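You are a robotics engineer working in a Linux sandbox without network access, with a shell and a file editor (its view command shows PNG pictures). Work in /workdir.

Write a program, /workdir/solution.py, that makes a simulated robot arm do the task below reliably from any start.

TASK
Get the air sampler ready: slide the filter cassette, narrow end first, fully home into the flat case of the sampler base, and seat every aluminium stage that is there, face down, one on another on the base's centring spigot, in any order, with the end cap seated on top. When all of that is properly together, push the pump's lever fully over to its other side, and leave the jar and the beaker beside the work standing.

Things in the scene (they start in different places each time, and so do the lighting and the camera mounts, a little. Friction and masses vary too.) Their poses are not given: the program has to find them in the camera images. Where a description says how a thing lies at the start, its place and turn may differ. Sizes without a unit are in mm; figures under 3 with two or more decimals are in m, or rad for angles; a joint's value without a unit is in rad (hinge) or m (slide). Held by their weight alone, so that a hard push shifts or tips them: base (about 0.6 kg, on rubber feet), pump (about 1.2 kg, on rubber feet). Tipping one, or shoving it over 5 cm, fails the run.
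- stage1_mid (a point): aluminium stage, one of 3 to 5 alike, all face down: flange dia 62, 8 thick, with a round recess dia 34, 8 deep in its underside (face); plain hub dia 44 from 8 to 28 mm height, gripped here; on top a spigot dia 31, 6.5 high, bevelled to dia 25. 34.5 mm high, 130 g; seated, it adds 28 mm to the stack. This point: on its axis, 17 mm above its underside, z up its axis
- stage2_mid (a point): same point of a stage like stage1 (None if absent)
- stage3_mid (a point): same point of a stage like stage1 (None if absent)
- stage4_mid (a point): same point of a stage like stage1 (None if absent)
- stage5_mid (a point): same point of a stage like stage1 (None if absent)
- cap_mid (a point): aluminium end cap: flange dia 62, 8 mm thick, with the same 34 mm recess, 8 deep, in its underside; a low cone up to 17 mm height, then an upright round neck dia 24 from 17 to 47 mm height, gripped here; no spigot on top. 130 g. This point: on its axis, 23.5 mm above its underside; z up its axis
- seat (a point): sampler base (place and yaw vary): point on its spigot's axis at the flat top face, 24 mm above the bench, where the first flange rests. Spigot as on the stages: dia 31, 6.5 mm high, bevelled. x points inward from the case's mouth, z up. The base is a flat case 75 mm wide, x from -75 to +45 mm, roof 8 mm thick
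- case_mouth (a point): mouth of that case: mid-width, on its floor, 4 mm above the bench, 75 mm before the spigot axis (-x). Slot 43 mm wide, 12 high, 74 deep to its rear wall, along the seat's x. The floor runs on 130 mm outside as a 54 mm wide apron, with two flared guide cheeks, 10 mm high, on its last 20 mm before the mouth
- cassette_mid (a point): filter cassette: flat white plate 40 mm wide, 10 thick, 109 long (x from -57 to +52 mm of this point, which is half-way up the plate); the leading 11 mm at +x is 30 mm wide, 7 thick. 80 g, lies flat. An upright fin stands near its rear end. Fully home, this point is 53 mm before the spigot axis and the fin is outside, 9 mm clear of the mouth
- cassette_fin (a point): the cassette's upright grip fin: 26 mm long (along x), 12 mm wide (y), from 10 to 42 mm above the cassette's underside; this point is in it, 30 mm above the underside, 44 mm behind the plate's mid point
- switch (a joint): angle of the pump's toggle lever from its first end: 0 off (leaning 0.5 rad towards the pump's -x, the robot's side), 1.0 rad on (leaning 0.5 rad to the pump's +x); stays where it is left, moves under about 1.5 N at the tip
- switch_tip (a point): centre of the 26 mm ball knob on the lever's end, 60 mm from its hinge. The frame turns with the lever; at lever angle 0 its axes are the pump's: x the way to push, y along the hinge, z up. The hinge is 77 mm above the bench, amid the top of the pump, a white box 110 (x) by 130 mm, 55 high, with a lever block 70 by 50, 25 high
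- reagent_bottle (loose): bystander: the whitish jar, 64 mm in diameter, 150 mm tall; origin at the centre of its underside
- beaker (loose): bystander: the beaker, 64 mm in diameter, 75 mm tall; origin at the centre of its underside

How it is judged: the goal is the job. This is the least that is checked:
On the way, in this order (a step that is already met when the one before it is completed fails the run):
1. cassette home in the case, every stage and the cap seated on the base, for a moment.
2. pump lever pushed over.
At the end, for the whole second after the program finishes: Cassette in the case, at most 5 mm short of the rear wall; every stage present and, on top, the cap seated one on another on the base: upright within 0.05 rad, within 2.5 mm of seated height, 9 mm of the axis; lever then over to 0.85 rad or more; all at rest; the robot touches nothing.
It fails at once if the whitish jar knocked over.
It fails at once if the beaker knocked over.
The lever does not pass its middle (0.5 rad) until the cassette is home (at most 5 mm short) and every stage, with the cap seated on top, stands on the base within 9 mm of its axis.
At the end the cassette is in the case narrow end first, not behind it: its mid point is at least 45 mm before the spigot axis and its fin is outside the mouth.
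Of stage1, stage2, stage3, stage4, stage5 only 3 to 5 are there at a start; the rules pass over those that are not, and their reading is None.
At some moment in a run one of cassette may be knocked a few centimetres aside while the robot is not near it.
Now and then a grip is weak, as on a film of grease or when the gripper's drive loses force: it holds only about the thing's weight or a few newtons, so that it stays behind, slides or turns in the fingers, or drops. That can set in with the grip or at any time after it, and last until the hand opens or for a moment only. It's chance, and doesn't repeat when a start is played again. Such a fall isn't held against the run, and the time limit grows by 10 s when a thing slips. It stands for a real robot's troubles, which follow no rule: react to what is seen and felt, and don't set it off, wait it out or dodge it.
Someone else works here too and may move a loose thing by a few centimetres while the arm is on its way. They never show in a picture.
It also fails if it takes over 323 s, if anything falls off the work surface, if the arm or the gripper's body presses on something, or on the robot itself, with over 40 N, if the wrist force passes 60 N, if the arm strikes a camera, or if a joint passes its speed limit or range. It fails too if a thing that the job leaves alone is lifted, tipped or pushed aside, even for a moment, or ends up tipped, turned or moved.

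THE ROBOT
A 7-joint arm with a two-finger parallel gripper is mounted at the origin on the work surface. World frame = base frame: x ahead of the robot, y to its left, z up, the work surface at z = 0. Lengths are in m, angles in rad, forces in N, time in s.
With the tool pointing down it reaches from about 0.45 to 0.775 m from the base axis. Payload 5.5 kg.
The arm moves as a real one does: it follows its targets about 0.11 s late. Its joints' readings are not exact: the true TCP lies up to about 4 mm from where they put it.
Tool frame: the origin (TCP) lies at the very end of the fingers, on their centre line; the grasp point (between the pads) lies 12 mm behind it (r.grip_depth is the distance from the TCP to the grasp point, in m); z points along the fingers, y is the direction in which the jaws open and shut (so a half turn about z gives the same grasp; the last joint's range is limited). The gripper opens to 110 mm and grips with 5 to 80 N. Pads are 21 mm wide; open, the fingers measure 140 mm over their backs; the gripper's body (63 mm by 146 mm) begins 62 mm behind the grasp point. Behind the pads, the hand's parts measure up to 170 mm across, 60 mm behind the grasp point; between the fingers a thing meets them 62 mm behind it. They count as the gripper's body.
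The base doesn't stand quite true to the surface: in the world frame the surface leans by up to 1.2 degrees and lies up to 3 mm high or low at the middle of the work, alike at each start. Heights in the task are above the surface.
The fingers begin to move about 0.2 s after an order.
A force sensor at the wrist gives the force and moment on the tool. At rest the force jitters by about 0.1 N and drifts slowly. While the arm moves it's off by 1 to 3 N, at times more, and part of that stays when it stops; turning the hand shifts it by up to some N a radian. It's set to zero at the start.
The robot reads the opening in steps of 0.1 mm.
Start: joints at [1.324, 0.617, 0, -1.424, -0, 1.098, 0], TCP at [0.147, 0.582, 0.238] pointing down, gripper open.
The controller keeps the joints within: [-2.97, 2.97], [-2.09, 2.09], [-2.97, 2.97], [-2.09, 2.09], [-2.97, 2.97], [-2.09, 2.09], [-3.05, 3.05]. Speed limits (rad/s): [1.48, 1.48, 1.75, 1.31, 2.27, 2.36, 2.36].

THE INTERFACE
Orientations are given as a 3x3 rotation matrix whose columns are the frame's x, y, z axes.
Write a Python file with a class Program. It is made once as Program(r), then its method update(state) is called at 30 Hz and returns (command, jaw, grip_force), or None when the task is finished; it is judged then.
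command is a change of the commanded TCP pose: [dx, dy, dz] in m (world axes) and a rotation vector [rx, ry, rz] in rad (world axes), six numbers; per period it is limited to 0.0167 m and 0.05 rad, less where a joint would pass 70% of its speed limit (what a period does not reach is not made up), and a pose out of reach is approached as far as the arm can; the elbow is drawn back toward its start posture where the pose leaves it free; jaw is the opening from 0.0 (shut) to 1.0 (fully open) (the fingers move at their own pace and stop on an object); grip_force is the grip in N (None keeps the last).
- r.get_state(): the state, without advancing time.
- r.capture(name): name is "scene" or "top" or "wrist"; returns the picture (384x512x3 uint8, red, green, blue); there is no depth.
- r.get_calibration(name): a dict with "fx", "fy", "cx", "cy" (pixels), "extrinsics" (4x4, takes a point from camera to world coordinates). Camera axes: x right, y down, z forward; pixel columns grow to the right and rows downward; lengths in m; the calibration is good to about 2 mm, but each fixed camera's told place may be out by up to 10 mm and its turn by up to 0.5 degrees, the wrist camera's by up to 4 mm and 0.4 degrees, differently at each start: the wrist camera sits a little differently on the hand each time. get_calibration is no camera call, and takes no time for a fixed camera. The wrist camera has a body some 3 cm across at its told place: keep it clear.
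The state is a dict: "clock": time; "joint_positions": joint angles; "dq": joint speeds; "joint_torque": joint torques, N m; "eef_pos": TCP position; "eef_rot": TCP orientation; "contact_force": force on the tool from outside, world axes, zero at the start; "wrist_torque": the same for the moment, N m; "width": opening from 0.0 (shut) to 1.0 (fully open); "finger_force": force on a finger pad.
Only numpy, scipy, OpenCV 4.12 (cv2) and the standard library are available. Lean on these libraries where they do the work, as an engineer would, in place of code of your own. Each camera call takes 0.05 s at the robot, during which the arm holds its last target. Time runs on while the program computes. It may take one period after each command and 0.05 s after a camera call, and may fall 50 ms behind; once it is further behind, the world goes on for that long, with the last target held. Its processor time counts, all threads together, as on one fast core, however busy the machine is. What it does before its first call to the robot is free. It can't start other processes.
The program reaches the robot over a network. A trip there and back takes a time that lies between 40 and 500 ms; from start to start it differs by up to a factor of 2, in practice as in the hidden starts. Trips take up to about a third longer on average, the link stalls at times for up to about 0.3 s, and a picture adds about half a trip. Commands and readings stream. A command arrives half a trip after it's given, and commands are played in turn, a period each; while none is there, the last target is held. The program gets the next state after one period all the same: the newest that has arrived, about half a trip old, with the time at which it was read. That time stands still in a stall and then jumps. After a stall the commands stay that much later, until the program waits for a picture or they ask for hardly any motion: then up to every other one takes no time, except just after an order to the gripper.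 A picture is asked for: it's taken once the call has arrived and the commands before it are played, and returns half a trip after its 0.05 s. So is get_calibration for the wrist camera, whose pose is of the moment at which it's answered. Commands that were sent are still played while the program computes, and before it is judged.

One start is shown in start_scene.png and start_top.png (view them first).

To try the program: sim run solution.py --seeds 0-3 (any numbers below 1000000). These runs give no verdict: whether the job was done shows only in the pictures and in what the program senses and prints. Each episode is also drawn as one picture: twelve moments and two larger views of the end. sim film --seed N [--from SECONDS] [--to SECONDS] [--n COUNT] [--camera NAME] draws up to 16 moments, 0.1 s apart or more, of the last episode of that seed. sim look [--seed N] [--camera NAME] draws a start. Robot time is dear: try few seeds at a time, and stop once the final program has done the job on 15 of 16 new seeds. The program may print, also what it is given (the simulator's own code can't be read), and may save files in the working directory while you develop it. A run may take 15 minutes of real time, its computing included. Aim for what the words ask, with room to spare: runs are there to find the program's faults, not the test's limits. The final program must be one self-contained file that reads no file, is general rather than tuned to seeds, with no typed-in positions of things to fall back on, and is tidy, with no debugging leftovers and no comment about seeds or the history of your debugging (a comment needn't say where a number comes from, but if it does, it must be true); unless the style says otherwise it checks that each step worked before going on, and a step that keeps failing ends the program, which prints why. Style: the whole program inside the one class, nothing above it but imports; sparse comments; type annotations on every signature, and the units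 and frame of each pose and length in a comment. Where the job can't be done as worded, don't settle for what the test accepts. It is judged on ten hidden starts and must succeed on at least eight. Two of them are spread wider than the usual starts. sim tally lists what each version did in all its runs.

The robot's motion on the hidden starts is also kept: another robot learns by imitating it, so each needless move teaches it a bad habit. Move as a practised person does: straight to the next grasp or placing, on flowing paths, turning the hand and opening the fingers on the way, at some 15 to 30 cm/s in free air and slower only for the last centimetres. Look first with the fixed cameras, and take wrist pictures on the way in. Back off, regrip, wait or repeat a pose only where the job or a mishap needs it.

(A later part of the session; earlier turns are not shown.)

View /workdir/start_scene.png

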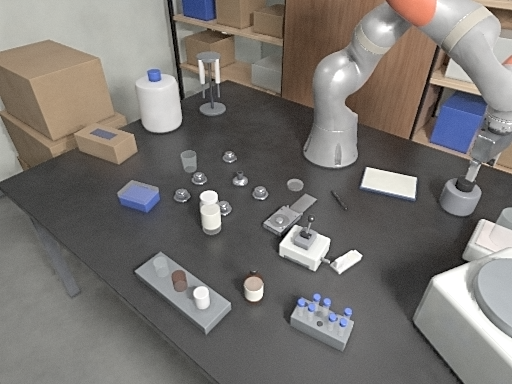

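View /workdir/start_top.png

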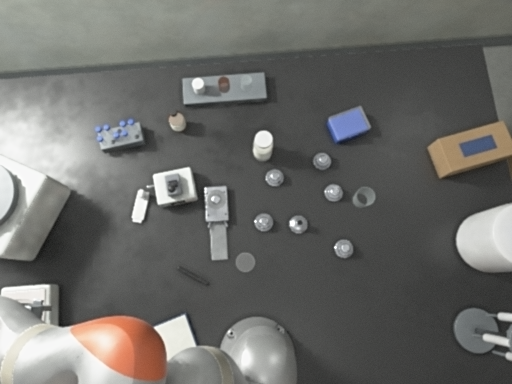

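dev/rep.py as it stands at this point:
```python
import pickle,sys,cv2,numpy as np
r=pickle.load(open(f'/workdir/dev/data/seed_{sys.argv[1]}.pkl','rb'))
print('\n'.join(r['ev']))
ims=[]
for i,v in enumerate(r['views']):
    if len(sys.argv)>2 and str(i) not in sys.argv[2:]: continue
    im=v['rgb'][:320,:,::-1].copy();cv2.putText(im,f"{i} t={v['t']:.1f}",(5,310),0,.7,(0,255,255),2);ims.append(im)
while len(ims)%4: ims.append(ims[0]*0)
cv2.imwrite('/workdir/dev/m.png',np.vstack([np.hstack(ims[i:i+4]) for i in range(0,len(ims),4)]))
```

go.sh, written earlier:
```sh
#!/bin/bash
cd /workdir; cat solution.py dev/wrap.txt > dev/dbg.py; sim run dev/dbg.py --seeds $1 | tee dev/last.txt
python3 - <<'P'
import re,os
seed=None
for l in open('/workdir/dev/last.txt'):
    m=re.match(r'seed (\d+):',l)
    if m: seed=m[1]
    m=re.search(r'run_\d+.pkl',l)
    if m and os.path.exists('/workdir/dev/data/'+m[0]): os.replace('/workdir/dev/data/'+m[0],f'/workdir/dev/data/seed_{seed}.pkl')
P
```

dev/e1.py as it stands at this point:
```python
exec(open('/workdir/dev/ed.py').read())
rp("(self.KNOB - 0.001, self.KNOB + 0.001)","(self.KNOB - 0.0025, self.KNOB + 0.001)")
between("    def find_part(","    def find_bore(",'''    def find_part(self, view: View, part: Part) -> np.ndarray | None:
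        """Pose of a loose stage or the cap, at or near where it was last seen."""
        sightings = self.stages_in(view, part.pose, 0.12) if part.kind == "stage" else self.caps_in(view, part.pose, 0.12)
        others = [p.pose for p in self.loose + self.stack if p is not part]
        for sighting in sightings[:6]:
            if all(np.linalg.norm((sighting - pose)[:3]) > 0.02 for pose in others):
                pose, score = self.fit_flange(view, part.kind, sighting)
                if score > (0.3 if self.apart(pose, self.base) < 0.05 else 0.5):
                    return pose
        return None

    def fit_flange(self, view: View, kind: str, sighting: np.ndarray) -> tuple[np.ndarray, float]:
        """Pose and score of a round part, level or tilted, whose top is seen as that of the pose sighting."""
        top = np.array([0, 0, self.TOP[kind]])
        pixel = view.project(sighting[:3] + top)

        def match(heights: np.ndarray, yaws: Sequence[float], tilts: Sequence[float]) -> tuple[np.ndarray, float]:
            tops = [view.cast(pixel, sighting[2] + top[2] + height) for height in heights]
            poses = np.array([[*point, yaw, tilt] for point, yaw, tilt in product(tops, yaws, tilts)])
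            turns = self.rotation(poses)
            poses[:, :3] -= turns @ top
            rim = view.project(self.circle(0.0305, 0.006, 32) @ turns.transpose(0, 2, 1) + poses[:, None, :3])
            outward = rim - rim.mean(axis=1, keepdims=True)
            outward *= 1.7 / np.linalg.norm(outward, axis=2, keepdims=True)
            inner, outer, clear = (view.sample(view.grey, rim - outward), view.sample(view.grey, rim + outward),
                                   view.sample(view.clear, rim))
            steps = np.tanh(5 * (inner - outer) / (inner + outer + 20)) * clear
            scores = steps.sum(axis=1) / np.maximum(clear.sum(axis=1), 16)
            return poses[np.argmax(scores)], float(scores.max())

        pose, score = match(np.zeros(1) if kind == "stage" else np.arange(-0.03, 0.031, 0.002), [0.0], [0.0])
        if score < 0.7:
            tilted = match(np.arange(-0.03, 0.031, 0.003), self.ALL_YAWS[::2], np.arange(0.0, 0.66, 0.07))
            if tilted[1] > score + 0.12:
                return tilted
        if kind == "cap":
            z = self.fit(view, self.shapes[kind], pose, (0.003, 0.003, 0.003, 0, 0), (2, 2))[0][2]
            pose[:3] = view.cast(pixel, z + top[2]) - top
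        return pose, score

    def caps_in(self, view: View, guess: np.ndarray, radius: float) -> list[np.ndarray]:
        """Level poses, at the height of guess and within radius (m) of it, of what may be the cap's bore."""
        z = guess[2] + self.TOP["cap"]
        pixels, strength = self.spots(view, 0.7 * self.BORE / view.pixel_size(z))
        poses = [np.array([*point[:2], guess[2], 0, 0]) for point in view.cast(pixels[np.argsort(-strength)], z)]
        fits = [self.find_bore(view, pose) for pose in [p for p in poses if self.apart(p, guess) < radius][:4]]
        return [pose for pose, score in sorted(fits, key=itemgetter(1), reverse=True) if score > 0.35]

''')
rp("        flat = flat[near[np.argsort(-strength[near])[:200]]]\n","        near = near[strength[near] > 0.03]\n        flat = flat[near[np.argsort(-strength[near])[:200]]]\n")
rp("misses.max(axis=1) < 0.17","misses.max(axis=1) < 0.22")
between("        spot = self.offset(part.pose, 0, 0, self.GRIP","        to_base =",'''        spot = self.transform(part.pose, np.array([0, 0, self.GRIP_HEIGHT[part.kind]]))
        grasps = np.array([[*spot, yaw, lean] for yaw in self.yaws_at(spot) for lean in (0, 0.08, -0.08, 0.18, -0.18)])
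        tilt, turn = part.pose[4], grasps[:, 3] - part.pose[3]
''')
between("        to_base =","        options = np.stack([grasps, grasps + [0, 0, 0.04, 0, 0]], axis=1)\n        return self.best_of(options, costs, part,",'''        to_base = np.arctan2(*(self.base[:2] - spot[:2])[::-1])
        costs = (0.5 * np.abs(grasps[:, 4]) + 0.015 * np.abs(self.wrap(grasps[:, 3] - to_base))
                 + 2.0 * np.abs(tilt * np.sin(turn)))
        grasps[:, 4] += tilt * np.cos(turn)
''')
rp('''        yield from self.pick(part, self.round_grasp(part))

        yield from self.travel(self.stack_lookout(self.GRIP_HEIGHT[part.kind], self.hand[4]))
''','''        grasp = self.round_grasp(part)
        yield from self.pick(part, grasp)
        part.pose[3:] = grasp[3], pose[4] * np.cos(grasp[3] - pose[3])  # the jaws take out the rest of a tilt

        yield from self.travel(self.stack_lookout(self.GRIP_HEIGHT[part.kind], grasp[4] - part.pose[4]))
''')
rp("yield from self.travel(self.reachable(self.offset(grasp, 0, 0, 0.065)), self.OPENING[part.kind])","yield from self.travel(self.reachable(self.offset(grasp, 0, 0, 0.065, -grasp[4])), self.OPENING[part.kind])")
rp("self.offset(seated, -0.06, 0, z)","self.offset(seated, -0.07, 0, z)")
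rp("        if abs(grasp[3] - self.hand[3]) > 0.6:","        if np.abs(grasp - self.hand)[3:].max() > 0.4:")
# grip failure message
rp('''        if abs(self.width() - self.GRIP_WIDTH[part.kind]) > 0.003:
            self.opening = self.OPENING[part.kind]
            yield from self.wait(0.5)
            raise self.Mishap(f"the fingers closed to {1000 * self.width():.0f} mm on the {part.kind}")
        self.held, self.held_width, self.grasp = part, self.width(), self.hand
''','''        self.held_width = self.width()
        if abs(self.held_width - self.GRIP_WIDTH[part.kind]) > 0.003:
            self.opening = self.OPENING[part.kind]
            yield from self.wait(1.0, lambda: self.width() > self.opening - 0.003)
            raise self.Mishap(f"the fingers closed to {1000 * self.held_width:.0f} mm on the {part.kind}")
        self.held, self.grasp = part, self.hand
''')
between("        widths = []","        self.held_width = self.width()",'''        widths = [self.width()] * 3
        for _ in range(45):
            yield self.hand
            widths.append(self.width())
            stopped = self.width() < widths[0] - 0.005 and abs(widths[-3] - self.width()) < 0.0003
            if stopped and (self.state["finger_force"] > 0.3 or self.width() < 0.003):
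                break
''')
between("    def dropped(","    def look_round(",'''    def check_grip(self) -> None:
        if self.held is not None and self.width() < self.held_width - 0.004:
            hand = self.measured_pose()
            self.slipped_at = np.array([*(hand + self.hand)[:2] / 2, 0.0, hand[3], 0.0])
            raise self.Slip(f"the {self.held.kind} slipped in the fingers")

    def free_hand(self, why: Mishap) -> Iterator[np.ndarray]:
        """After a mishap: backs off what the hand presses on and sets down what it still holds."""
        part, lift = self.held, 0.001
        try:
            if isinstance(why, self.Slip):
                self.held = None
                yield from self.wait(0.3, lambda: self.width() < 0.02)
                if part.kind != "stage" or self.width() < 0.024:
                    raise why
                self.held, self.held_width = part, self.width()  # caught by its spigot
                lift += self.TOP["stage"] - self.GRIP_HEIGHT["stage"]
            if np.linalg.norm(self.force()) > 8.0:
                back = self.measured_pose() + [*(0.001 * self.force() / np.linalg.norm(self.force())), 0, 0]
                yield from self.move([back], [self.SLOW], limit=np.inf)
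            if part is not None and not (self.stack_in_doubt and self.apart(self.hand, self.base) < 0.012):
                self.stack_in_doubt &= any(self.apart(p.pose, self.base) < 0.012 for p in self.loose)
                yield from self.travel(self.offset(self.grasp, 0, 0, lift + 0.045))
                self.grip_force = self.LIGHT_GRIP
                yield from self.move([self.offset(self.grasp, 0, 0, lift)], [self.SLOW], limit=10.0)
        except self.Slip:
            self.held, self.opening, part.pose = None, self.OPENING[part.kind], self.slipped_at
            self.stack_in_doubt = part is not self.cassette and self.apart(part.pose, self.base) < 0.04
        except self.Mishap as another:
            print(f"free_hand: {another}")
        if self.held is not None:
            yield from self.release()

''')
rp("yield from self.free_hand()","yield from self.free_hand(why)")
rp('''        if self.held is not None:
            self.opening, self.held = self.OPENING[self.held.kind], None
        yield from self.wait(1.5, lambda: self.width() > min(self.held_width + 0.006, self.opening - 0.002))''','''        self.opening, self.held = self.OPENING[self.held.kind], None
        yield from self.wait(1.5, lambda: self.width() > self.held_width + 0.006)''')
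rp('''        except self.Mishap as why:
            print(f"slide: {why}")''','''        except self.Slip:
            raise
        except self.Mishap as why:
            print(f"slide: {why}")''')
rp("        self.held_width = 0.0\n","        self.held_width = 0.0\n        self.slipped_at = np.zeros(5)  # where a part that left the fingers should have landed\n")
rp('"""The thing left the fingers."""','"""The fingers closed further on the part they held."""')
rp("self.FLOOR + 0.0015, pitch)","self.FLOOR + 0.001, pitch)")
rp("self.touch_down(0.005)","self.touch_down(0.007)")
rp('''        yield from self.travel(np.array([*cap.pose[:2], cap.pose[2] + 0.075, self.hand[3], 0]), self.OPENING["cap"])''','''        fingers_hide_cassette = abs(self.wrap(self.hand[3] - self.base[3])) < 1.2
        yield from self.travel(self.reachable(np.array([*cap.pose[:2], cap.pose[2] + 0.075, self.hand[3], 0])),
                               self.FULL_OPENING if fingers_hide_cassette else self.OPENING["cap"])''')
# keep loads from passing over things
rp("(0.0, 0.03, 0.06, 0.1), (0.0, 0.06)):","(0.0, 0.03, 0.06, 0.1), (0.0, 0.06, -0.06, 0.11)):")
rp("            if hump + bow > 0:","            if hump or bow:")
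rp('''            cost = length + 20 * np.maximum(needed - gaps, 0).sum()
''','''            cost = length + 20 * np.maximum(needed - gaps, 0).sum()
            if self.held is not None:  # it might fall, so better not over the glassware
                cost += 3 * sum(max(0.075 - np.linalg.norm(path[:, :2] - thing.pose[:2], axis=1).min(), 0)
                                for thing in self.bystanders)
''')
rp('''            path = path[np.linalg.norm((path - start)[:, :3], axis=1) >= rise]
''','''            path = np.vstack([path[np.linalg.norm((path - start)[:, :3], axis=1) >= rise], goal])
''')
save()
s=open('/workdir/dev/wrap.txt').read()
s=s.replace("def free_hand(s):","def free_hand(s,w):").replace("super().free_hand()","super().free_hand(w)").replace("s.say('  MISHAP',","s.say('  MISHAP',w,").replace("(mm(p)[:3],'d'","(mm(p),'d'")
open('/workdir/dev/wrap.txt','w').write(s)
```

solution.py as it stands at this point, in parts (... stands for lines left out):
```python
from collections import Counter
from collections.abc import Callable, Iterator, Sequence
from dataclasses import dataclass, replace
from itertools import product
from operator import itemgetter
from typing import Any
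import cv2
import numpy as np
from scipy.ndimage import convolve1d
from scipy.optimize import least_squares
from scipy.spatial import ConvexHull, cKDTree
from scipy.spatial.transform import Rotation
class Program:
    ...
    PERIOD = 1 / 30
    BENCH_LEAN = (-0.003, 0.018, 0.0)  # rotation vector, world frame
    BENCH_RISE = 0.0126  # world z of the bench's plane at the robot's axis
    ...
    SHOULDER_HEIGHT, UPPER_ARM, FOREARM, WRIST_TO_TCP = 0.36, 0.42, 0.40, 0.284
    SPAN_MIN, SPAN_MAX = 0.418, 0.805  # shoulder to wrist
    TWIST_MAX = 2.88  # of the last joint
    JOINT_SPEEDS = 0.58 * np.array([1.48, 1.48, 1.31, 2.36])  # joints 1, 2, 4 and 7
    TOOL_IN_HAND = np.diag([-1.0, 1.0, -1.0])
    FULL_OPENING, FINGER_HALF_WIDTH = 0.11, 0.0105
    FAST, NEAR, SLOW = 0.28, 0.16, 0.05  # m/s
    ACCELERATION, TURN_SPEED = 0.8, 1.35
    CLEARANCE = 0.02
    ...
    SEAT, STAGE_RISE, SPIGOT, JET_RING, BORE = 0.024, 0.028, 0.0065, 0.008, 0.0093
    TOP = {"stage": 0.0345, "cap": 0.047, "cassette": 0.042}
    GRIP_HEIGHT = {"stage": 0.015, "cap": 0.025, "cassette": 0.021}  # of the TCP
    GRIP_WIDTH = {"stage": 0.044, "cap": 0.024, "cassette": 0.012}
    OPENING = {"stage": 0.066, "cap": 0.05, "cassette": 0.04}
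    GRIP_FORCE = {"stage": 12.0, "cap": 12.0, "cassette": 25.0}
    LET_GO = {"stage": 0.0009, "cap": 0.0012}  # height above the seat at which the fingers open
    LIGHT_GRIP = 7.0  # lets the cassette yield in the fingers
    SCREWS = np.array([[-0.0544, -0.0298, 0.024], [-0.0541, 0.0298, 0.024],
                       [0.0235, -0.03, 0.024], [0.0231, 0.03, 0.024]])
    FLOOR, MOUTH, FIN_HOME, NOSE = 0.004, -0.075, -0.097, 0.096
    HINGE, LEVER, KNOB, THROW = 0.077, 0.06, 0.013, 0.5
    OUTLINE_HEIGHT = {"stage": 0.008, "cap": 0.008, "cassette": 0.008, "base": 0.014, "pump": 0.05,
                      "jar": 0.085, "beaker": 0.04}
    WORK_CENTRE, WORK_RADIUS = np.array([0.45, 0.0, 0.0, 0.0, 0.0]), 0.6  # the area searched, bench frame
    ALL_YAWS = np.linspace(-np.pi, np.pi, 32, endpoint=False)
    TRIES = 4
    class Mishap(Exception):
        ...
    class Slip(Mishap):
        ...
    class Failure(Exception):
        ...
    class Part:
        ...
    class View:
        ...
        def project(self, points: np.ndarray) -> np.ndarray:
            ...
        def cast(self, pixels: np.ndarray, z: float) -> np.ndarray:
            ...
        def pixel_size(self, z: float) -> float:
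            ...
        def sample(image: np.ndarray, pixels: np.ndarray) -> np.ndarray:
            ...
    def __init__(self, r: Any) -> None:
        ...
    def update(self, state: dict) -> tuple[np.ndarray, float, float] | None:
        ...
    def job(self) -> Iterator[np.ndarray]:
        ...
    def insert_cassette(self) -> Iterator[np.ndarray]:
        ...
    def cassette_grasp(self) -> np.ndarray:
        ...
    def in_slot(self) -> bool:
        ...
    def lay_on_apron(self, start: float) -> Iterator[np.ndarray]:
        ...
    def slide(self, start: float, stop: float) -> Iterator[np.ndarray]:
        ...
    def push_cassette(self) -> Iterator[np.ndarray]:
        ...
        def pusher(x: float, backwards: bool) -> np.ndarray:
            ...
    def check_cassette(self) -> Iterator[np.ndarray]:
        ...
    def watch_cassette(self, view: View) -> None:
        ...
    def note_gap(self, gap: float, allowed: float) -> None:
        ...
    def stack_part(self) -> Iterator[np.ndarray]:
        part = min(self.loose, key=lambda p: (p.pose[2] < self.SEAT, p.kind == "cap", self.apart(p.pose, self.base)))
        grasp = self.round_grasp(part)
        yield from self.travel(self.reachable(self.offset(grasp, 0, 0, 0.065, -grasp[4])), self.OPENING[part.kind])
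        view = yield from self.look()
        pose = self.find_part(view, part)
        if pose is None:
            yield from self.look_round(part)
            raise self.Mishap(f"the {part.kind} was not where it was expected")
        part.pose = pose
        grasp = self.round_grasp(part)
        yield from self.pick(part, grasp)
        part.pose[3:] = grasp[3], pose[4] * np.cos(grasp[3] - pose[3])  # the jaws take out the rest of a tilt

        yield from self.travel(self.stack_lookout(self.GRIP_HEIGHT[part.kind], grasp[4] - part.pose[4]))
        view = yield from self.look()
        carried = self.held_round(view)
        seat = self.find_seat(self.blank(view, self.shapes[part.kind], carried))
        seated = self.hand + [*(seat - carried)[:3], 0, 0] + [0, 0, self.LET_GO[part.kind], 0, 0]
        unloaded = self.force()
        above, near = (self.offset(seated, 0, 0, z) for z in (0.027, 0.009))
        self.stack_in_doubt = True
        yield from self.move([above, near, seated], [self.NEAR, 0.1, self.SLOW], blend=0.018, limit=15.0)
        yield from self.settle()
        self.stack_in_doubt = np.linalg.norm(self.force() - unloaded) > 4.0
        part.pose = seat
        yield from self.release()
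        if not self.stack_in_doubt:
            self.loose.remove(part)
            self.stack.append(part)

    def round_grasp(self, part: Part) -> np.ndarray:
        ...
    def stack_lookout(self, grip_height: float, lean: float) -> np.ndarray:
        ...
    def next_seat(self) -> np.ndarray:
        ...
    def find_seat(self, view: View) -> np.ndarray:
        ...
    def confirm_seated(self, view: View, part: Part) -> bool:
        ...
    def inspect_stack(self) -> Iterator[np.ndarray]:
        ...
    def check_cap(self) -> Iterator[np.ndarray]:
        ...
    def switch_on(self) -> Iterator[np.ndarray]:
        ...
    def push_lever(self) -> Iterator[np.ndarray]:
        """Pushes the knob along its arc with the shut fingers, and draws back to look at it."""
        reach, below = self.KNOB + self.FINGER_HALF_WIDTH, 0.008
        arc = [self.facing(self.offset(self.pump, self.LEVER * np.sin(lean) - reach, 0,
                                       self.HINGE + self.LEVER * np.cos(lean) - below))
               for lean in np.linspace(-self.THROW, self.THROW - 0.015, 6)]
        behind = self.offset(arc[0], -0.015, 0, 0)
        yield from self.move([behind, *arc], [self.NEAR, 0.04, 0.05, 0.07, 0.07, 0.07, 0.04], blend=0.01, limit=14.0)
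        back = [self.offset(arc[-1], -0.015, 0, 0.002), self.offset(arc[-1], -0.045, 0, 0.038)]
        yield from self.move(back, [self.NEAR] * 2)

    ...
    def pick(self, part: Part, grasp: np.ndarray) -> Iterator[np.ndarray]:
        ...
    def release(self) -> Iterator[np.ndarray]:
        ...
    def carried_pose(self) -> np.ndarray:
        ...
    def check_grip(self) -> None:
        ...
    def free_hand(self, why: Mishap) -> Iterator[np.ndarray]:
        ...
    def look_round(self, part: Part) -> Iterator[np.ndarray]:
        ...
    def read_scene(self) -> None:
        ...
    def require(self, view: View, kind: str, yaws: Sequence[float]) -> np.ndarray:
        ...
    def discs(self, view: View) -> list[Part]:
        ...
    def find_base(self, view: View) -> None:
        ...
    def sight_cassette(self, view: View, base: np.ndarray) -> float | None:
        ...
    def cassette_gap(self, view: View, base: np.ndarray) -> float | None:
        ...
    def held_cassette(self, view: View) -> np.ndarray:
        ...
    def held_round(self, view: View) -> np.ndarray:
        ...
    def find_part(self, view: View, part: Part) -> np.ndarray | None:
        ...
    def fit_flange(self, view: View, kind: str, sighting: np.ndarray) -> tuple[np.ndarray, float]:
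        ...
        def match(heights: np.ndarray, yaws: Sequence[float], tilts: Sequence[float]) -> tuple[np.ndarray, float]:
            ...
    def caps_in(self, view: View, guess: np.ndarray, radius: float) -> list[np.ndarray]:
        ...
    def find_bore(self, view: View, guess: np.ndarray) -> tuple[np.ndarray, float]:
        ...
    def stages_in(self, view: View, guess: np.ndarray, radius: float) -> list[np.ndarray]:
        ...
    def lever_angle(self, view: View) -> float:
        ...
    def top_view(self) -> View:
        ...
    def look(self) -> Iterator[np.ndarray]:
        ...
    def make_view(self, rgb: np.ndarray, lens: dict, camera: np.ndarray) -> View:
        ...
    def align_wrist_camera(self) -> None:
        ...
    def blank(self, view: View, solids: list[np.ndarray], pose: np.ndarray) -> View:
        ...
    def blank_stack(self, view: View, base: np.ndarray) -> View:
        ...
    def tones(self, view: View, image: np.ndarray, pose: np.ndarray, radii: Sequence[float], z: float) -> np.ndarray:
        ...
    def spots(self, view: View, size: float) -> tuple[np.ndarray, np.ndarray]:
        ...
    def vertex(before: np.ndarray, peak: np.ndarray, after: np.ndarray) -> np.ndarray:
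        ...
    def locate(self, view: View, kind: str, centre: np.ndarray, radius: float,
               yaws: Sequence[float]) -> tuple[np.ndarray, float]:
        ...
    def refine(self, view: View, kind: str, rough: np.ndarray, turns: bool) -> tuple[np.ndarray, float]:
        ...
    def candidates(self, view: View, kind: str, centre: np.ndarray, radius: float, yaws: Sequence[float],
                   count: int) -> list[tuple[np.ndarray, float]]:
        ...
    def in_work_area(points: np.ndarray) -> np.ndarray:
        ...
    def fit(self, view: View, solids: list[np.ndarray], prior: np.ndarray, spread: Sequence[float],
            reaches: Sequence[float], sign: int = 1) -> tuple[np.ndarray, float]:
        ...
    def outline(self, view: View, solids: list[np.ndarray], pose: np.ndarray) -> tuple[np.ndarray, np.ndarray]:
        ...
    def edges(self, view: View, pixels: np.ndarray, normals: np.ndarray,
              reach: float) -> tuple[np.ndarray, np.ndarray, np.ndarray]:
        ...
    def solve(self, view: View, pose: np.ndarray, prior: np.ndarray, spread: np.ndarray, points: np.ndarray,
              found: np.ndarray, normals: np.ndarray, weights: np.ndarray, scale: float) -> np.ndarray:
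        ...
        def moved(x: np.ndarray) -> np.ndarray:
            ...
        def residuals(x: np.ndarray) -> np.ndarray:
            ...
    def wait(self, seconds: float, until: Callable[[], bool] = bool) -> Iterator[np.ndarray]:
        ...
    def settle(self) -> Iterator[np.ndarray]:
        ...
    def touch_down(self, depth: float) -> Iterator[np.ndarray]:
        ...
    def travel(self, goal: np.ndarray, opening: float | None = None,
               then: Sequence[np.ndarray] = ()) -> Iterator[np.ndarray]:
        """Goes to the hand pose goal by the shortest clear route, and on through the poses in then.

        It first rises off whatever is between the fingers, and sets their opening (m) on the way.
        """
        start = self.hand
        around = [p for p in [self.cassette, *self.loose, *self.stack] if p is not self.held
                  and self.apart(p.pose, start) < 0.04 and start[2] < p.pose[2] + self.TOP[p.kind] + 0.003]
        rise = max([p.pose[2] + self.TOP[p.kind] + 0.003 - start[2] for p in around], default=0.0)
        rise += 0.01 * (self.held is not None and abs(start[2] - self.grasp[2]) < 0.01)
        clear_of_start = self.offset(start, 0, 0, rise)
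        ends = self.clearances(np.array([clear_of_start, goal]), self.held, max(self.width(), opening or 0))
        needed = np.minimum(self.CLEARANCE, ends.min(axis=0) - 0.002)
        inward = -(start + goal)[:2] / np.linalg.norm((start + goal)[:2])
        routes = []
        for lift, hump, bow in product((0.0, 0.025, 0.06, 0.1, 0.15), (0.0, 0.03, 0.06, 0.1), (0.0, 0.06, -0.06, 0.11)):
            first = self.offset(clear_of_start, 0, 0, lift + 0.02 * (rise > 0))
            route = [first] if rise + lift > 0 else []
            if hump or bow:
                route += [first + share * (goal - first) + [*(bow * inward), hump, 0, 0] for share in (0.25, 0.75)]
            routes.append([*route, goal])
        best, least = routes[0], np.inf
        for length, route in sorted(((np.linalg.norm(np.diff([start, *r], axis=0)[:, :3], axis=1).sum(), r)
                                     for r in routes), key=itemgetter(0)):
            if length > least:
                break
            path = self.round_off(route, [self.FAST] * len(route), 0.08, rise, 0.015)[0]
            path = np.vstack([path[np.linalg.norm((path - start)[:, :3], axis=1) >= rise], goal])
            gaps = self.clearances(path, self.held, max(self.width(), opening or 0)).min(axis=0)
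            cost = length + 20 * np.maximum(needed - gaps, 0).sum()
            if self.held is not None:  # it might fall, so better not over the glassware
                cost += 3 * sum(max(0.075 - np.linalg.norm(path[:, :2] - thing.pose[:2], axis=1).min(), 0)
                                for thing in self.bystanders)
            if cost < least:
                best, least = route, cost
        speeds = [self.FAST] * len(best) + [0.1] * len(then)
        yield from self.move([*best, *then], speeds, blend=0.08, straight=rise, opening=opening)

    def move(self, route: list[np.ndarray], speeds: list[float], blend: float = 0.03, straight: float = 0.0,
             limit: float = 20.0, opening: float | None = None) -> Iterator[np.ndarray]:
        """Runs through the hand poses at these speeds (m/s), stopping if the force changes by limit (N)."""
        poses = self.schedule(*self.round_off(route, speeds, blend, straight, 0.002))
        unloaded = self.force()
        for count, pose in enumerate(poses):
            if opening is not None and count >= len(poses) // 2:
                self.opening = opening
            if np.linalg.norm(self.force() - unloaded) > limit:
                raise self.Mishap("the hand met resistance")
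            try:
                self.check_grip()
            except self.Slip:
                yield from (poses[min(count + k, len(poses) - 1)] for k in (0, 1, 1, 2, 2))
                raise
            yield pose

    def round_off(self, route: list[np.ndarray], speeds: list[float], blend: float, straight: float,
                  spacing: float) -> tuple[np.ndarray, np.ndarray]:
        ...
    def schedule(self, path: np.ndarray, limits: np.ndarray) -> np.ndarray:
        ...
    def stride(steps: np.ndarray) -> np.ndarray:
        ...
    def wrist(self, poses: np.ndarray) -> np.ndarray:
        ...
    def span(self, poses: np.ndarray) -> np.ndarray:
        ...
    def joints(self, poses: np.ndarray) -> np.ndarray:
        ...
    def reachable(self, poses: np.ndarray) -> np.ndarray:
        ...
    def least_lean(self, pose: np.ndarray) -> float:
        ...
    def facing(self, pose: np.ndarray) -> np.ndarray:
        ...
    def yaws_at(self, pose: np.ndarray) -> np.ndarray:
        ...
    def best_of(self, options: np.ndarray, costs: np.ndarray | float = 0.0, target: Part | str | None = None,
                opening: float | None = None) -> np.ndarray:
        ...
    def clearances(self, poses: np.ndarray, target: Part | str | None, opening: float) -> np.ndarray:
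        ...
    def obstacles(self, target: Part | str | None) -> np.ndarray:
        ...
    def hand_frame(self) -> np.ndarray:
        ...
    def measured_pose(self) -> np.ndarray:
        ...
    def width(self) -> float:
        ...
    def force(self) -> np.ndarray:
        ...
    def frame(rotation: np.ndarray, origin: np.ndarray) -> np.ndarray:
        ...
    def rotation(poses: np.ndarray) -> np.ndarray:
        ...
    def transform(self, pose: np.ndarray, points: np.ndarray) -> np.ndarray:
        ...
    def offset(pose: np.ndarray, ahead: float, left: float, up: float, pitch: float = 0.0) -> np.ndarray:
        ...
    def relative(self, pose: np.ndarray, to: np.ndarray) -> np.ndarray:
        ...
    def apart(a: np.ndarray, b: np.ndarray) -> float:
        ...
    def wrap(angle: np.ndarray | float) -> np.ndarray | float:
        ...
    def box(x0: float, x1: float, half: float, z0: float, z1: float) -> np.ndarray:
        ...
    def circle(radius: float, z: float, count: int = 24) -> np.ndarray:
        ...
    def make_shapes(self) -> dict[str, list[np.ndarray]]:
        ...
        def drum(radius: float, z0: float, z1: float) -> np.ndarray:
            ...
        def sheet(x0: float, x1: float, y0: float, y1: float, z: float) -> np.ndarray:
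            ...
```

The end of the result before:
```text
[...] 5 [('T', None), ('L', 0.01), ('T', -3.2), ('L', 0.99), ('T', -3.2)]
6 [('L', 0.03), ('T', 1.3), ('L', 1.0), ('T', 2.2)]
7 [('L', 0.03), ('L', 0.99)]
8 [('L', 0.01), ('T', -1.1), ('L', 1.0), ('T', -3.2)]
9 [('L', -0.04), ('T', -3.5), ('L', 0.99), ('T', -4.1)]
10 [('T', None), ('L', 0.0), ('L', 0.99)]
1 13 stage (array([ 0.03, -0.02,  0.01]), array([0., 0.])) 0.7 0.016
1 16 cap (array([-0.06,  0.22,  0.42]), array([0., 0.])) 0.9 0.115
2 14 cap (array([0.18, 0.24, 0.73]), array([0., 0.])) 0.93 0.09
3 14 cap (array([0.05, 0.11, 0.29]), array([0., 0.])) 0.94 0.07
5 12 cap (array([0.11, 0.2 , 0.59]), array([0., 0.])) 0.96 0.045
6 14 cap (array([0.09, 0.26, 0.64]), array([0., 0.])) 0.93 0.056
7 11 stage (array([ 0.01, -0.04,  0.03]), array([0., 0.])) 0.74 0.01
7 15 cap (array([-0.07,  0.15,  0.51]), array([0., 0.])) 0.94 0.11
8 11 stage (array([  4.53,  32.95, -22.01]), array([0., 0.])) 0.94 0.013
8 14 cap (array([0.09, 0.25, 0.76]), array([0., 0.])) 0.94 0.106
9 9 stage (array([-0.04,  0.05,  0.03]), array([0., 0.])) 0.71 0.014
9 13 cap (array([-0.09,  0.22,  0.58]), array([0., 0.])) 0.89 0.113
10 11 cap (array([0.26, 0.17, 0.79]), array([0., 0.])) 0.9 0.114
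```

```bash
cd /workdir; sed -i 's/self.THROW - 0.015, 6/self.THROW - 0.005, 6/' solution.py; cat > dev/drop.txt <<'E'

_Log = Program
class Program(_Log):
    PLAN = PLAN_HERE
    def update(s, st):
        out = super().update(st)
        if out is None: return out
        if not hasattr(s,'todo'): s.todo=list(s.PLAN); s.left=0
        if s.todo and s.held is not None and not s.left:
            kind, level, dist, ticks, extra = s.todo[0]
            ref = s.base if kind!='cassette' else s.offset(s.base,-.18,0,0)
            if s.held.kind==kind and (level is None or len(s.stack)==level) and s.apart(s.hand,ref)<dist and s.hand[2]>s.grasp[2]+.03:
                s.todo.pop(0); s.left=ticks; s.gap=s.held_width+extra; s.say('  FORCED',kind,mm(s.hand))
        if s.left:
            s.left-=1; return out[0], s.gap/.11, out[2]
        return out
E
cat > dev/godrop.sh <<'E'
#!/bin/bash
cd /workdir; cp dev/wrap.txt dev/wrap.bak; sed "s/PLAN_HERE/$2/" dev/drop.txt >> dev/wrap.txt; dev/go.sh $1 | grep -v -e drawn -e run_ -e printed; mv dev/wrap.bak dev/wrap.txt
E
chmod +x dev/godrop.sh
dev/godrop.sh 11-13 "[('cassette',None,.15,2,.0004),('stage',0,.045,6,.003),('stage',2,.012,6,.003),('cap',None,.15,6,.003)]"; for s in 11 12 13; do echo == $s; python3 dev/rep.py $s | grep -A7 FORCED | cut -c1-170; done
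```

```text
seed 11: stopped at 17.17 s: the force at the wrist passed 60 N (17.17 s, 0.21 s of it while the program computed)
  peaks (forces smoothed over 0.04 s; joint_speed as a share of its limit): {'wrist_N': 62.8, 'joint_speed': 0.5}
seed 12: stopped at 17.23 s: the force at the wrist passed 60 N (17.23 s, 0.38 s of it while the program computed)
  peaks (forces smoothed over 0.04 s; joint_speed as a share of its limit): {'wrist_N': 65.22, 'joint_speed': 0.57}; upsets: ['cassette knocked at 12.7 s']
seed 13: stopped at 15.76 s: the force at the wrist passed 60 N (15.76 s, 0.44 s of it while the program computed)
  peaks (forces smoothed over 0.04 s; joint_speed as a share of its limit): {'wrist_N': 70.83, 'joint_speed': 0.41}; upsets: ['cassette was moved 32 mm at 2.2 s']
3 run
== 11
== 12
== 13
Traceback (most recent call last):
  File "/workdir/dev/rep.py", line 2, in <module>
    r=pickle.load(open(f'/workdir/dev/data/seed_{sys.argv[1]}.pkl','rb'))
                  ~~~~^^^^^^^^^^^^^^^^^^^^^^^^^^^^^^^^^^^^^^^^^^^^^^^^^^
FileNotFoundError: [Errno 2] No such file or directory: '/workdir/dev/data/seed_11.pkl'
Traceback (most recent call last):
  File "/workdir/dev/rep.py", line 2, in <module>
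    r=pickle.load(open(f'/workdir/dev/data/seed_{sys.argv[1]}.pkl','rb'))
                  ~~~~^^^^^^^^^^^^^^^^^^^^^^^^^^^^^^^^^^^^^^^^^^^^^^^^^^
FileNotFoundError: [Errno 2] No such file or directory: '/workdir/dev/data/seed_12.pkl'
Traceback (most recent call last):
  File "/workdir/dev/rep.py", line 2, in <module>
    r=pickle.load(open(f'/workdir/dev/data/seed_{sys.argv[1]}.pkl','rb'))
                  ~~~~^^^^^^^^^^^^^^^^^^^^^^^^^^^^^^^^^^^^^^^^^^^^^^^^^^
FileNotFoundError: [Errno 2] No such file or directory: '/workdir/dev/data/seed_13.pkl'
```

```bash
cd /workdir; sim film --seed 11 --from 15.5 --to 17.2 --n 12 --camera wrist; sed -i 's/if out is None or (np.linalg.norm(s.force())>30 and s.n>getattr(s,.last.,0)+30)/if out is None or (np.linalg.norm(s.force())>30 and s.n>getattr(s,"last",0)+30)/' dev/wrap.txt; ls dev/data | grep run_
```

```text
picture: /workdir/pics/part_2_11.png
```

View /workdir/pics/part_2_11.png

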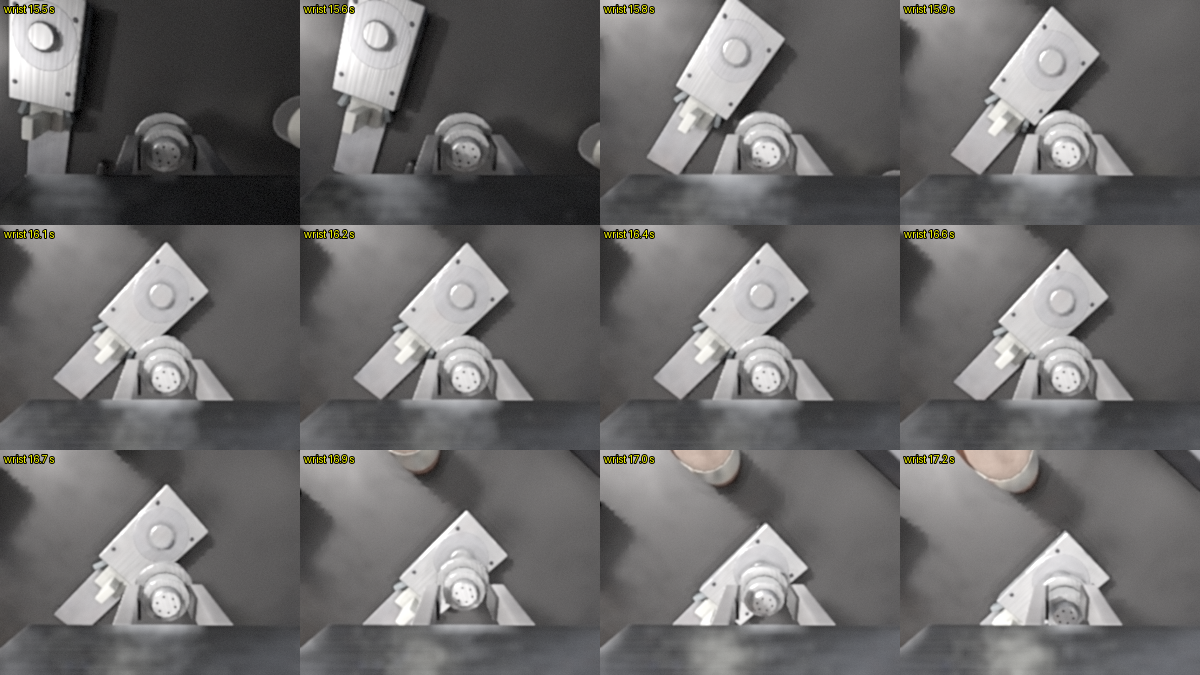

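```bash
cd /workdir; cat solution.py > dev/ex2.py; cat >> dev/ex2.py <<'E'
_B=Program
class Program(_B):
    def job(s):
        s.align_wrist_camera(); s.read_scene()
        part=min((p for p in s.loose if p.kind=='stage'),key=lambda p:s.apart(p.pose,s.base))
        g=s.round_grasp(part); yield from s.travel(s.offset(g,0,0,.065),.066)
        v=yield from s.look(); part.pose=s.find_part(v,part); yield from s.pick(part,s.round_grasp(part))
        w=s.held_width; s.held=None
        for d in (4,3,2,1.5,1,.6,.3):
            s.opening=w-d/1e3; yield from s.wait(.6); print(d,round(s.width()*1e3,1),round(s.state['finger_force'],1))
E
sim run dev/ex2.py --seeds 0-0
```

```text
seed 0: ran (11.21 s, 0.12 s of it while the program computed)
  peaks (forces smoothed over 0.04 s; joint_speed as a share of its limit): {'wrist_N': 1.97, 'joint_speed': 0.49}
  printed:
    4 43.5 12.0
    3 43.5 12.0
    2 43.5 12.0
    1.5 43.5 12.0
    1 43.5 12.0
    0.6 43.5 12.0
    0.3 43.5 12.0
seed 0 drawn, picture: /workdir/pics/film_85_0.png
1 run
```

```bash
cd /workdir; cat > dev/e1.py <<'E'
exec(open('/workdir/dev/ed.py').read())
rp("        self.held, self.grasp = part, self.hand\n","        self.held, self.grasp = part, self.hand\n        self.opening = self.held_width - self.SQUEEZE\n")
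rp("    LIGHT_GRIP =","    SQUEEZE = 0.001  # no more, so that the fingers cannot shut and come down on a part that has dropped\n    LIGHT_GRIP =")
between("    def check_grip(","    def look_round(",'''    def check_grip(self) -> None:
        """Books a part that has left the fingers as lying a little along the hand's way."""
        if self.held is None or self.width() > self.held_width - 0.7 * self.SQUEEZE:
            return
        hand, part = self.measured_pose(), self.held
        part.pose = np.array([*(hand + self.hand)[:2] / 2, 0.0, hand[3], 0.0])
        self.stack_in_doubt = part is not self.cassette and self.apart(part.pose, self.base) < 0.035
        if self.stack_in_doubt:
            part.pose[2] = self.next_seat()[2] + self.SPIGOT
        self.opening, self.held = self.OPENING[part.kind], None
        raise self.Slip(f"the {part.kind} slipped from the fingers")

    def free_hand(self) -> Iterator[np.ndarray]:
        """After a mishap: backs off what the hand presses on and sets down what it still holds."""
        try:
            if np.linalg.norm(self.force()) > 8.0:
                back = self.measured_pose() + [*(0.001 * self.force() / np.linalg.norm(self.force())), 0, 0]
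                yield from self.move([back], [self.SLOW], limit=np.inf)
            if self.held is not None and self.stack_in_doubt and self.apart(self.hand, self.next_seat()) < 0.012:
                self.held.pose = self.carried_pose()
            elif self.held is not None:
                self.stack_in_doubt = any(self.apart(p.pose, self.base) < 0.035 for p in self.loose)
                yield from self.travel(self.offset(self.grasp, 0, 0, 0.045))
                self.grip_force = self.LIGHT_GRIP
                yield from self.move([self.offset(self.grasp, 0, 0, 0.001)], [self.SLOW], limit=10.0)
        except self.Mishap as why:
            print(f"free_hand: {why}")
        yield from self.release()

''')
rp("yield from self.free_hand(why)","yield from self.free_hand()")
rp('''        self.opening, self.held = self.OPENING[self.held.kind], None
        yield from self.wait(1.5, lambda: self.width() > self.held_width + 0.006)''','''        if self.held is not None:
            self.opening, self.held = self.OPENING[self.held.kind], None
        yield from self.wait(1.5, lambda: self.width() > min(self.held_width + 0.006, self.opening - 0.002))''')
rp("        self.slipped_at = np.zeros(5)  # where a part that left the fingers should have landed\n","")
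rp('"""The fingers closed further on the part they held."""','"""The part left the fingers."""')
rp('''                yield from (poses[min(count + k, len(poses) - 1)] for k in (0, 1, 1, 2, 2))
''','''                if speeds[0] > self.NEAR:  # brake, in free air
                    yield from (poses[min(count + k, len(poses) - 1)] for k in (0, 1, 1, 2, 2))
''')
rp("for z in (0.027, 0.009)","for z in (0.03, 0.009)")
s=s.replace("self.TOP[p.kind] + 0.003","self.TOP[p.kind] + 0.005")
save()
s=open('/workdir/dev/wrap.txt').read()
s=s.replace("def free_hand(s,w):","def free_hand(s):").replace("super().free_hand(w)","super().free_hand()").replace("s.say('  MISHAP',w,","s.say('  MISHAP',")
s=s.replace("if out is None or (","if out is None or getattr(s,'trig',0) or (").replace("s.dump(); s.last=s.n","s.dump(); s.last=s.n; s.trig=0").replace("s.say('  MISHAP',","s.trig=1; s.say('  MISHAP',")
open('/workdir/dev/wrap.txt','w').write(s)
E
python3 dev/e1.py; dev/godrop.sh 11-13 "[('cassette',None,.15,2,.0004),('stage',0,.045,6,.003),('stage',2,.012,6,.003),('cap',None,.15,6,.003)]"; for s in 11 12 13; do echo == $s; python3 dev/rep.py $s | grep -A9 FORCED | cut -c1-170; done
```

```text
seed 11: ran (36.4 s, 0.43 s of it while the program computed)
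  peaks (forces smoothed over 0.04 s; joint_speed as a share of its limit): {'wrist_N': 29.52, 'joint_speed': 0.57}
    slide: the hand met resistance
    insert_cassette: the cassette is 56 mm short of home
    stack_part: the stage slipped from the fingers
    stack_part: the hand met resistance
    free_hand: the stage slipped from the fingers
    stack_part: the fingers closed to 36 mm on the stage
    stack_part: the stage slipped from the fingers
    Stopped: stack_part failed 4 times: the stage slipped from the fingers
seed 12: ran (70.36 s, 0.43 s of it while the program computed)
  peaks (forces smoothed over 0.04 s; joint_speed as a share of its limit): {'wrist_N': 28.96, 'joint_speed': 0.58}; upsets: ['cassette knocked at 17.6 s']
    insert_cassette: the cassette slipped from the fingers
    stack_part: the stage slipped from the fingers
    stack_part: the cap slipped from the fingers
    switch_on: the hand met resistance
    Done: cassette home, 3 stages and the cap seated, pump on
seed 13: ran (73.93 s, 0.62 s of it while the program computed)
  peaks (forces smoothed over 0.04 s; joint_speed as a share of its limit): {'wrist_N': 27.25, 'joint_speed': 0.55}; upsets: ['cassette was moved 32 mm at 2.0 s', 'cassette knocked at 55.0 s']
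    stack_part: the stage slipped from the fingers
    stack_part: the stage slipped from the fingers
    stack_part: the cap slipped from the fingers
    stack_part: the cap was not where it was expected
    Done: cassette home, 4 stages and the cap seated, pump on
3 run
== 11
5.7   FORCED cassette [441.8  63.3  53.1  79.7   0. ]
7.4 look 2 [513.8  39.1  84.7 -10.9   0. ] lag [-0. -0. -0.]
7.4   heldcas d [-1.8 -0.  -1.8 -0.2 18.4]
7.4   locate base [705.6  72.1   1.8 -11.5   0. ] 0.77
7.4   base [705.9  73.4  -0.2 -10.8   0. ] d [14.5 -4.8  0.2  0.1  0. ]
10.9   touch dz -6.47 [-1.8  0.3 12.9]
11.4   release [521.5 108.6  19.9 -10.6  -0. ] F [ 0.6  0.1 -0.5]
13.0 look 3 [620.5  89.7  94.8 -10.8   0. ] lag [-0. -0. -0.]
13.0   base [705.5  73.6   1.3 -11.    0. ] d [-0.5  0.2  1.4 -0.3  0. ]
13.0   gap 55.6
--
25.2   FORCED stage [683.5  50.3  77.6  42.9   0. ]
25.9   MISHAP [719.6  71.5  40.8  42.9   0. ] [-13.3   6.2  46. ] 42.7
25.9   release [719.6  71.5  40.8  42.9   0. ] F [-13.3   6.2  46. ]
27.5 look 8 [668.4  24.1  94.8  42.9   0. ] lag [0. 0. 0.]
27.5   base [719.4  71.5   0.2 -11.    0. ] d [-0.3 -0.3 -0.6 -0.1  0. ]
27.5   seated False [0. 0.] axis [0. 0.] [array([-12.2, -12.4,   2.9])]
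27.5   part stage (array([ 710.9,   62.8,   28. , -135. ,    8. ]), 'd', array([-8.8, -9. ,  3.2]))
28.6 look 9 [709.5  61.3 107.9  42.9   0. ] lag [-0.  0. -0.]
28.6   part stage (array([710.8,  66.2,  41.2, -90. ,   4. ]), 'd', array([-0.1,  3.4, 13.1]))
31.1   MISHAP [710.8  65.1  56.1  87.9  -4. ] [-0.1 -0.2  0.3] 64.2
== 12
5.2   FORCED cassette [438.9 235.4 101.5  93.8   0. ]
5.8   MISHAP [486.5 214.2  97.2  50.    0. ] [ 0.3 -1.1  1.1] 10.9
5.8   release [486.5 214.2  97.2  50.    0. ] F [ 0.3 -1.1  1.1]
7.2 look 2 [467.1 222.9  96.   78.    0. ] lag [ 0. -0.  0.]
7.2   locate cassette [489.5 223.8  -0.  104.5   0. ] 0.93
9.0   picked [489.5 223.8  21.  104.5   0. ] 11.9
11.3 look 3 [549.1 186.4  84.9  -7.6   0. ] lag [-0.1 -0.  -0. ]
11.3   heldcas d [-5.1  0.3 -1.1 -0.   9.1]
11.3   locate base [705.8  82.6   0.6  -7.8   0. ] 0.76
11.3   base [705.9  82.2   0.9  -7.8   0. ] d [  0.8 -10.7   1.   -0.2   0. ]
--
21.2   FORCED stage [671.4  56.6  76.6  37.2   0. ]
21.9   MISHAP [706.   83.2  40.8  37.2   0. ] [-0.   0.5  0.3] 42.6
21.9   release [706.   83.2  40.8  37.2   0. ] F [-0.   0.5  0.3]
23.6 look 7 [650.3  41.2  95.   37.2   0. ] lag [0. 0. 0.]
23.6   base [705.7  83.    1.   -7.6   0. ] d [-0.4 -0.5 -0.  -0.1  0. ]
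23.6   seated False [0. 0.] axis [0. 0.] []
23.6   part stage (array([ 692.3,   72.8,   29.7, -135. ,    8. ]), 'd', array([-13.7, -10.6,   4.7]))
24.6 look 8 [690.9  71.4 109.6  37.2   0. ] lag [-0. -0. -0.]
24.6   part stage (array([ 694.5,   72.6,   32.7, -157.5,    8. ]), 'd', array([ 2.2, -0.2,  2.9]))
25.9   picked [692.6  71.8  47.5  22.2  -8. ] 43.4
--
44.0   FORCED stage [695.7  76.4 127.9  37.2   0. ]
45.3   release [705.1  83.5  97.   37.2   0. ] F [-6.9  1.5 28.3]
47.1 look 14 [649.6  41.7 151.   37.2   0. ] lag [0. 0. 0.]
47.1   base [705.9  83.1   1.4  -7.6   0. ] d [ 0.3  0.1  0.3 -0.1  0. ]
47.1   seated True [1.3 0.5] axis [1.  1.4] [array([1.3, 0.5, 0. ])]
49.6 look 15 [ 514.  -358.2   89.9   37.2    0. ] lag [-0.  0. -0.]
49.6   part cap (array([ 515. , -357.9,    1.4,    0. ,    0. ]), 'd', array([1. , 0.4, 1.5]))
50.9   picked [ 515.  -357.9   26.4   37.2    0. ] 23.6
52.5   FORCED cap [595.1  -9.8 174.1  37.2   0. ]
53.5   MISHAP [650.9  42.2 174.   37.2   0. ] [-0.3  0.1  0.3] 22.5
53.5   release [650.9  42.2 174.   37.2   0. ] F [-0.3  0.1  0.3]
55.0 look 16 [650.9  42.2  90.   37.2   0. ] lag [-0. -0.  0.]
55.0   part cap (array([644.5,  15.4,  -0.3,   0. ,   0. ]), 'd', array([ -6.4, -26.8,  -0.3]))
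56.8   picked [644.5  15.4  24.7  67.2   0. ] 23.6
58.2 look 17 [679.5  20.  174.   67.2   0. ] lag [-0.1  0.  -0.1]
58.2   held cap d [0.  0.2 0.7] inhand [ -0.    0.2 -24.3]
58.2   seated True [-0.1  0.2] axis [0.9 1.7] [array([-0.2,  0.2,  0.5])]
59.4   release [706.8  84.6 134.6  67.2   0. ] F [-0.5  0.1 -1.7]
== 13
4.8   FORCED cassette [412.4 187.1  51.3 -13.1   0. ]
5.7 look 2 [456.5 140.4  85.   -5.5   0. ] lag [-0. -0. -0.]
5.7   heldcas d [-2.4  0.3 -2.6 -0.2 11.7]
5.7   locate base [601.3  39.5   1.1  -5.6   0. ] 0.81
5.7   base [601.   39.2   2.   -5.8   0. ] d [-14.8 -13.5   2.1  -0.3   0. ]
8.0   touch dz 0.37 [1.3 0.4 2.1]
9.3   release [499.6  49.3  30.8  -5.7   0. ] F [-0.3  0.4  3.4]
10.6 look 3 [514.5  48.1  97.   -5.8   0. ] lag [ 0.  0. -0.]
10.6   base [601.1  39.4   1.7  -5.7   0. ] d [ 0.1  0.2 -0.4  0.1  0. ]
10.6   gap -0.5
--
15.1   FORCED stage [558.1  32.6  77.3   9.2   0. ]
15.7   MISHAP [601.6  39.8  42.5   9.2   0. ] [1.9 0.1 0.1] 42.7
15.7   release [601.6  39.8  42.5   9.2   0. ] F [1.9 0.1 0.1]
17.3 look 6 [531.5  47.   95.4  -5.8   0. ] lag [ 0. -0.  0.]
17.3   base [600.8  39.4   1.2  -5.8   0. ] d [-0.3 -0.4 -0.2 -0.1  0. ]
17.3   seated False [0. 0.] axis [0. 0.] []
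17.3   part stage (array([ 585.4,   36.4,   30.1, -180. ,    8. ]), 'd', array([-15.7,  -3.5,   4.6]))
18.2 look 7 [583.3  36.4 109.9  -5.8   0. ] lag [-0. -0. -0.]
18.2   part stage (array([ 587.8,   36.4,   28.6, -180. ,   12. ]), 'd', array([ 2.4,  0. , -1.4]))
19.5   picked [584.7  36.4  43.3  -5.8 -12. ] 43.6
--
36.1   FORCED stage [598.   28.3 128.2  84.2   0. ]
37.4   release [599.5  40.9  97.1  84.2   0. ] F [-5.7  0.1 26.4]
39.2 look 14 [592.1 -28.9 151.2  84.2   0. ] lag [ 0.  0. -0.]
39.2   base [601.   40.3   1.   -5.7   0. ] d [ 0.3  0.5 -0.1 -0.1  0. ]
39.2   seated True [0.7 1.1] axis [-0.8  2.1] [array([ 0.7,  1.1, -0. ])]
41.5 look 15 [ 538.  -430.8   79.9   84.2    0. ] lag [-0.  0. -0.]
41.5   part stage (array([ 535.5, -427.3,    0.6,    0. ,    0. ]), 'd', array([-2.4,  3.5,  0.7]))
42.7   picked [ 535.5 -427.3   15.6   84.2    0. ] 43.5
43.6   MISHAP [ 558.7 -401.7  144.    84.2    0. ] [ 0.2 -1.9  2.8] 42.4
43.6   release [ 558.7 -401.7  144.    84.2    0. ] F [ 0.2 -1.9  2.8]
--
54.9   FORCED cap [529.5 -90.6 158.2  84.2   0. ]
55.6   MISHAP [592.6 -26.7 202.2  84.2   0. ] [ 2.   2.3 -0.3] 22.7
55.6   release [592.6 -26.7 202.2  84.2   0. ] F [ 2.   2.3 -0.3]
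57.1 look 19 [590.6 -28.7  90.   69.2   0. ] lag [-0. -0.  0.]
57.1   part cap None
59.3 top 20
59.3   MISHAP [393.1 309.  240.   69.2   0. ] [-0.6  1.1 -0.3] 50.0
59.3   release [393.1 309.  240.   69.2   0. ] F [-0.6  1.1 -0.3]
61.8 look 21 [543.  -41.3  90.   84.2   0. ] lag [-0.1  0.   0. ]
61.8   part cap (array([542.8, -39.5,  -0.4,   0. ,   0. ]), 'd', array([-0.2,  1.7, -0.4]))
```

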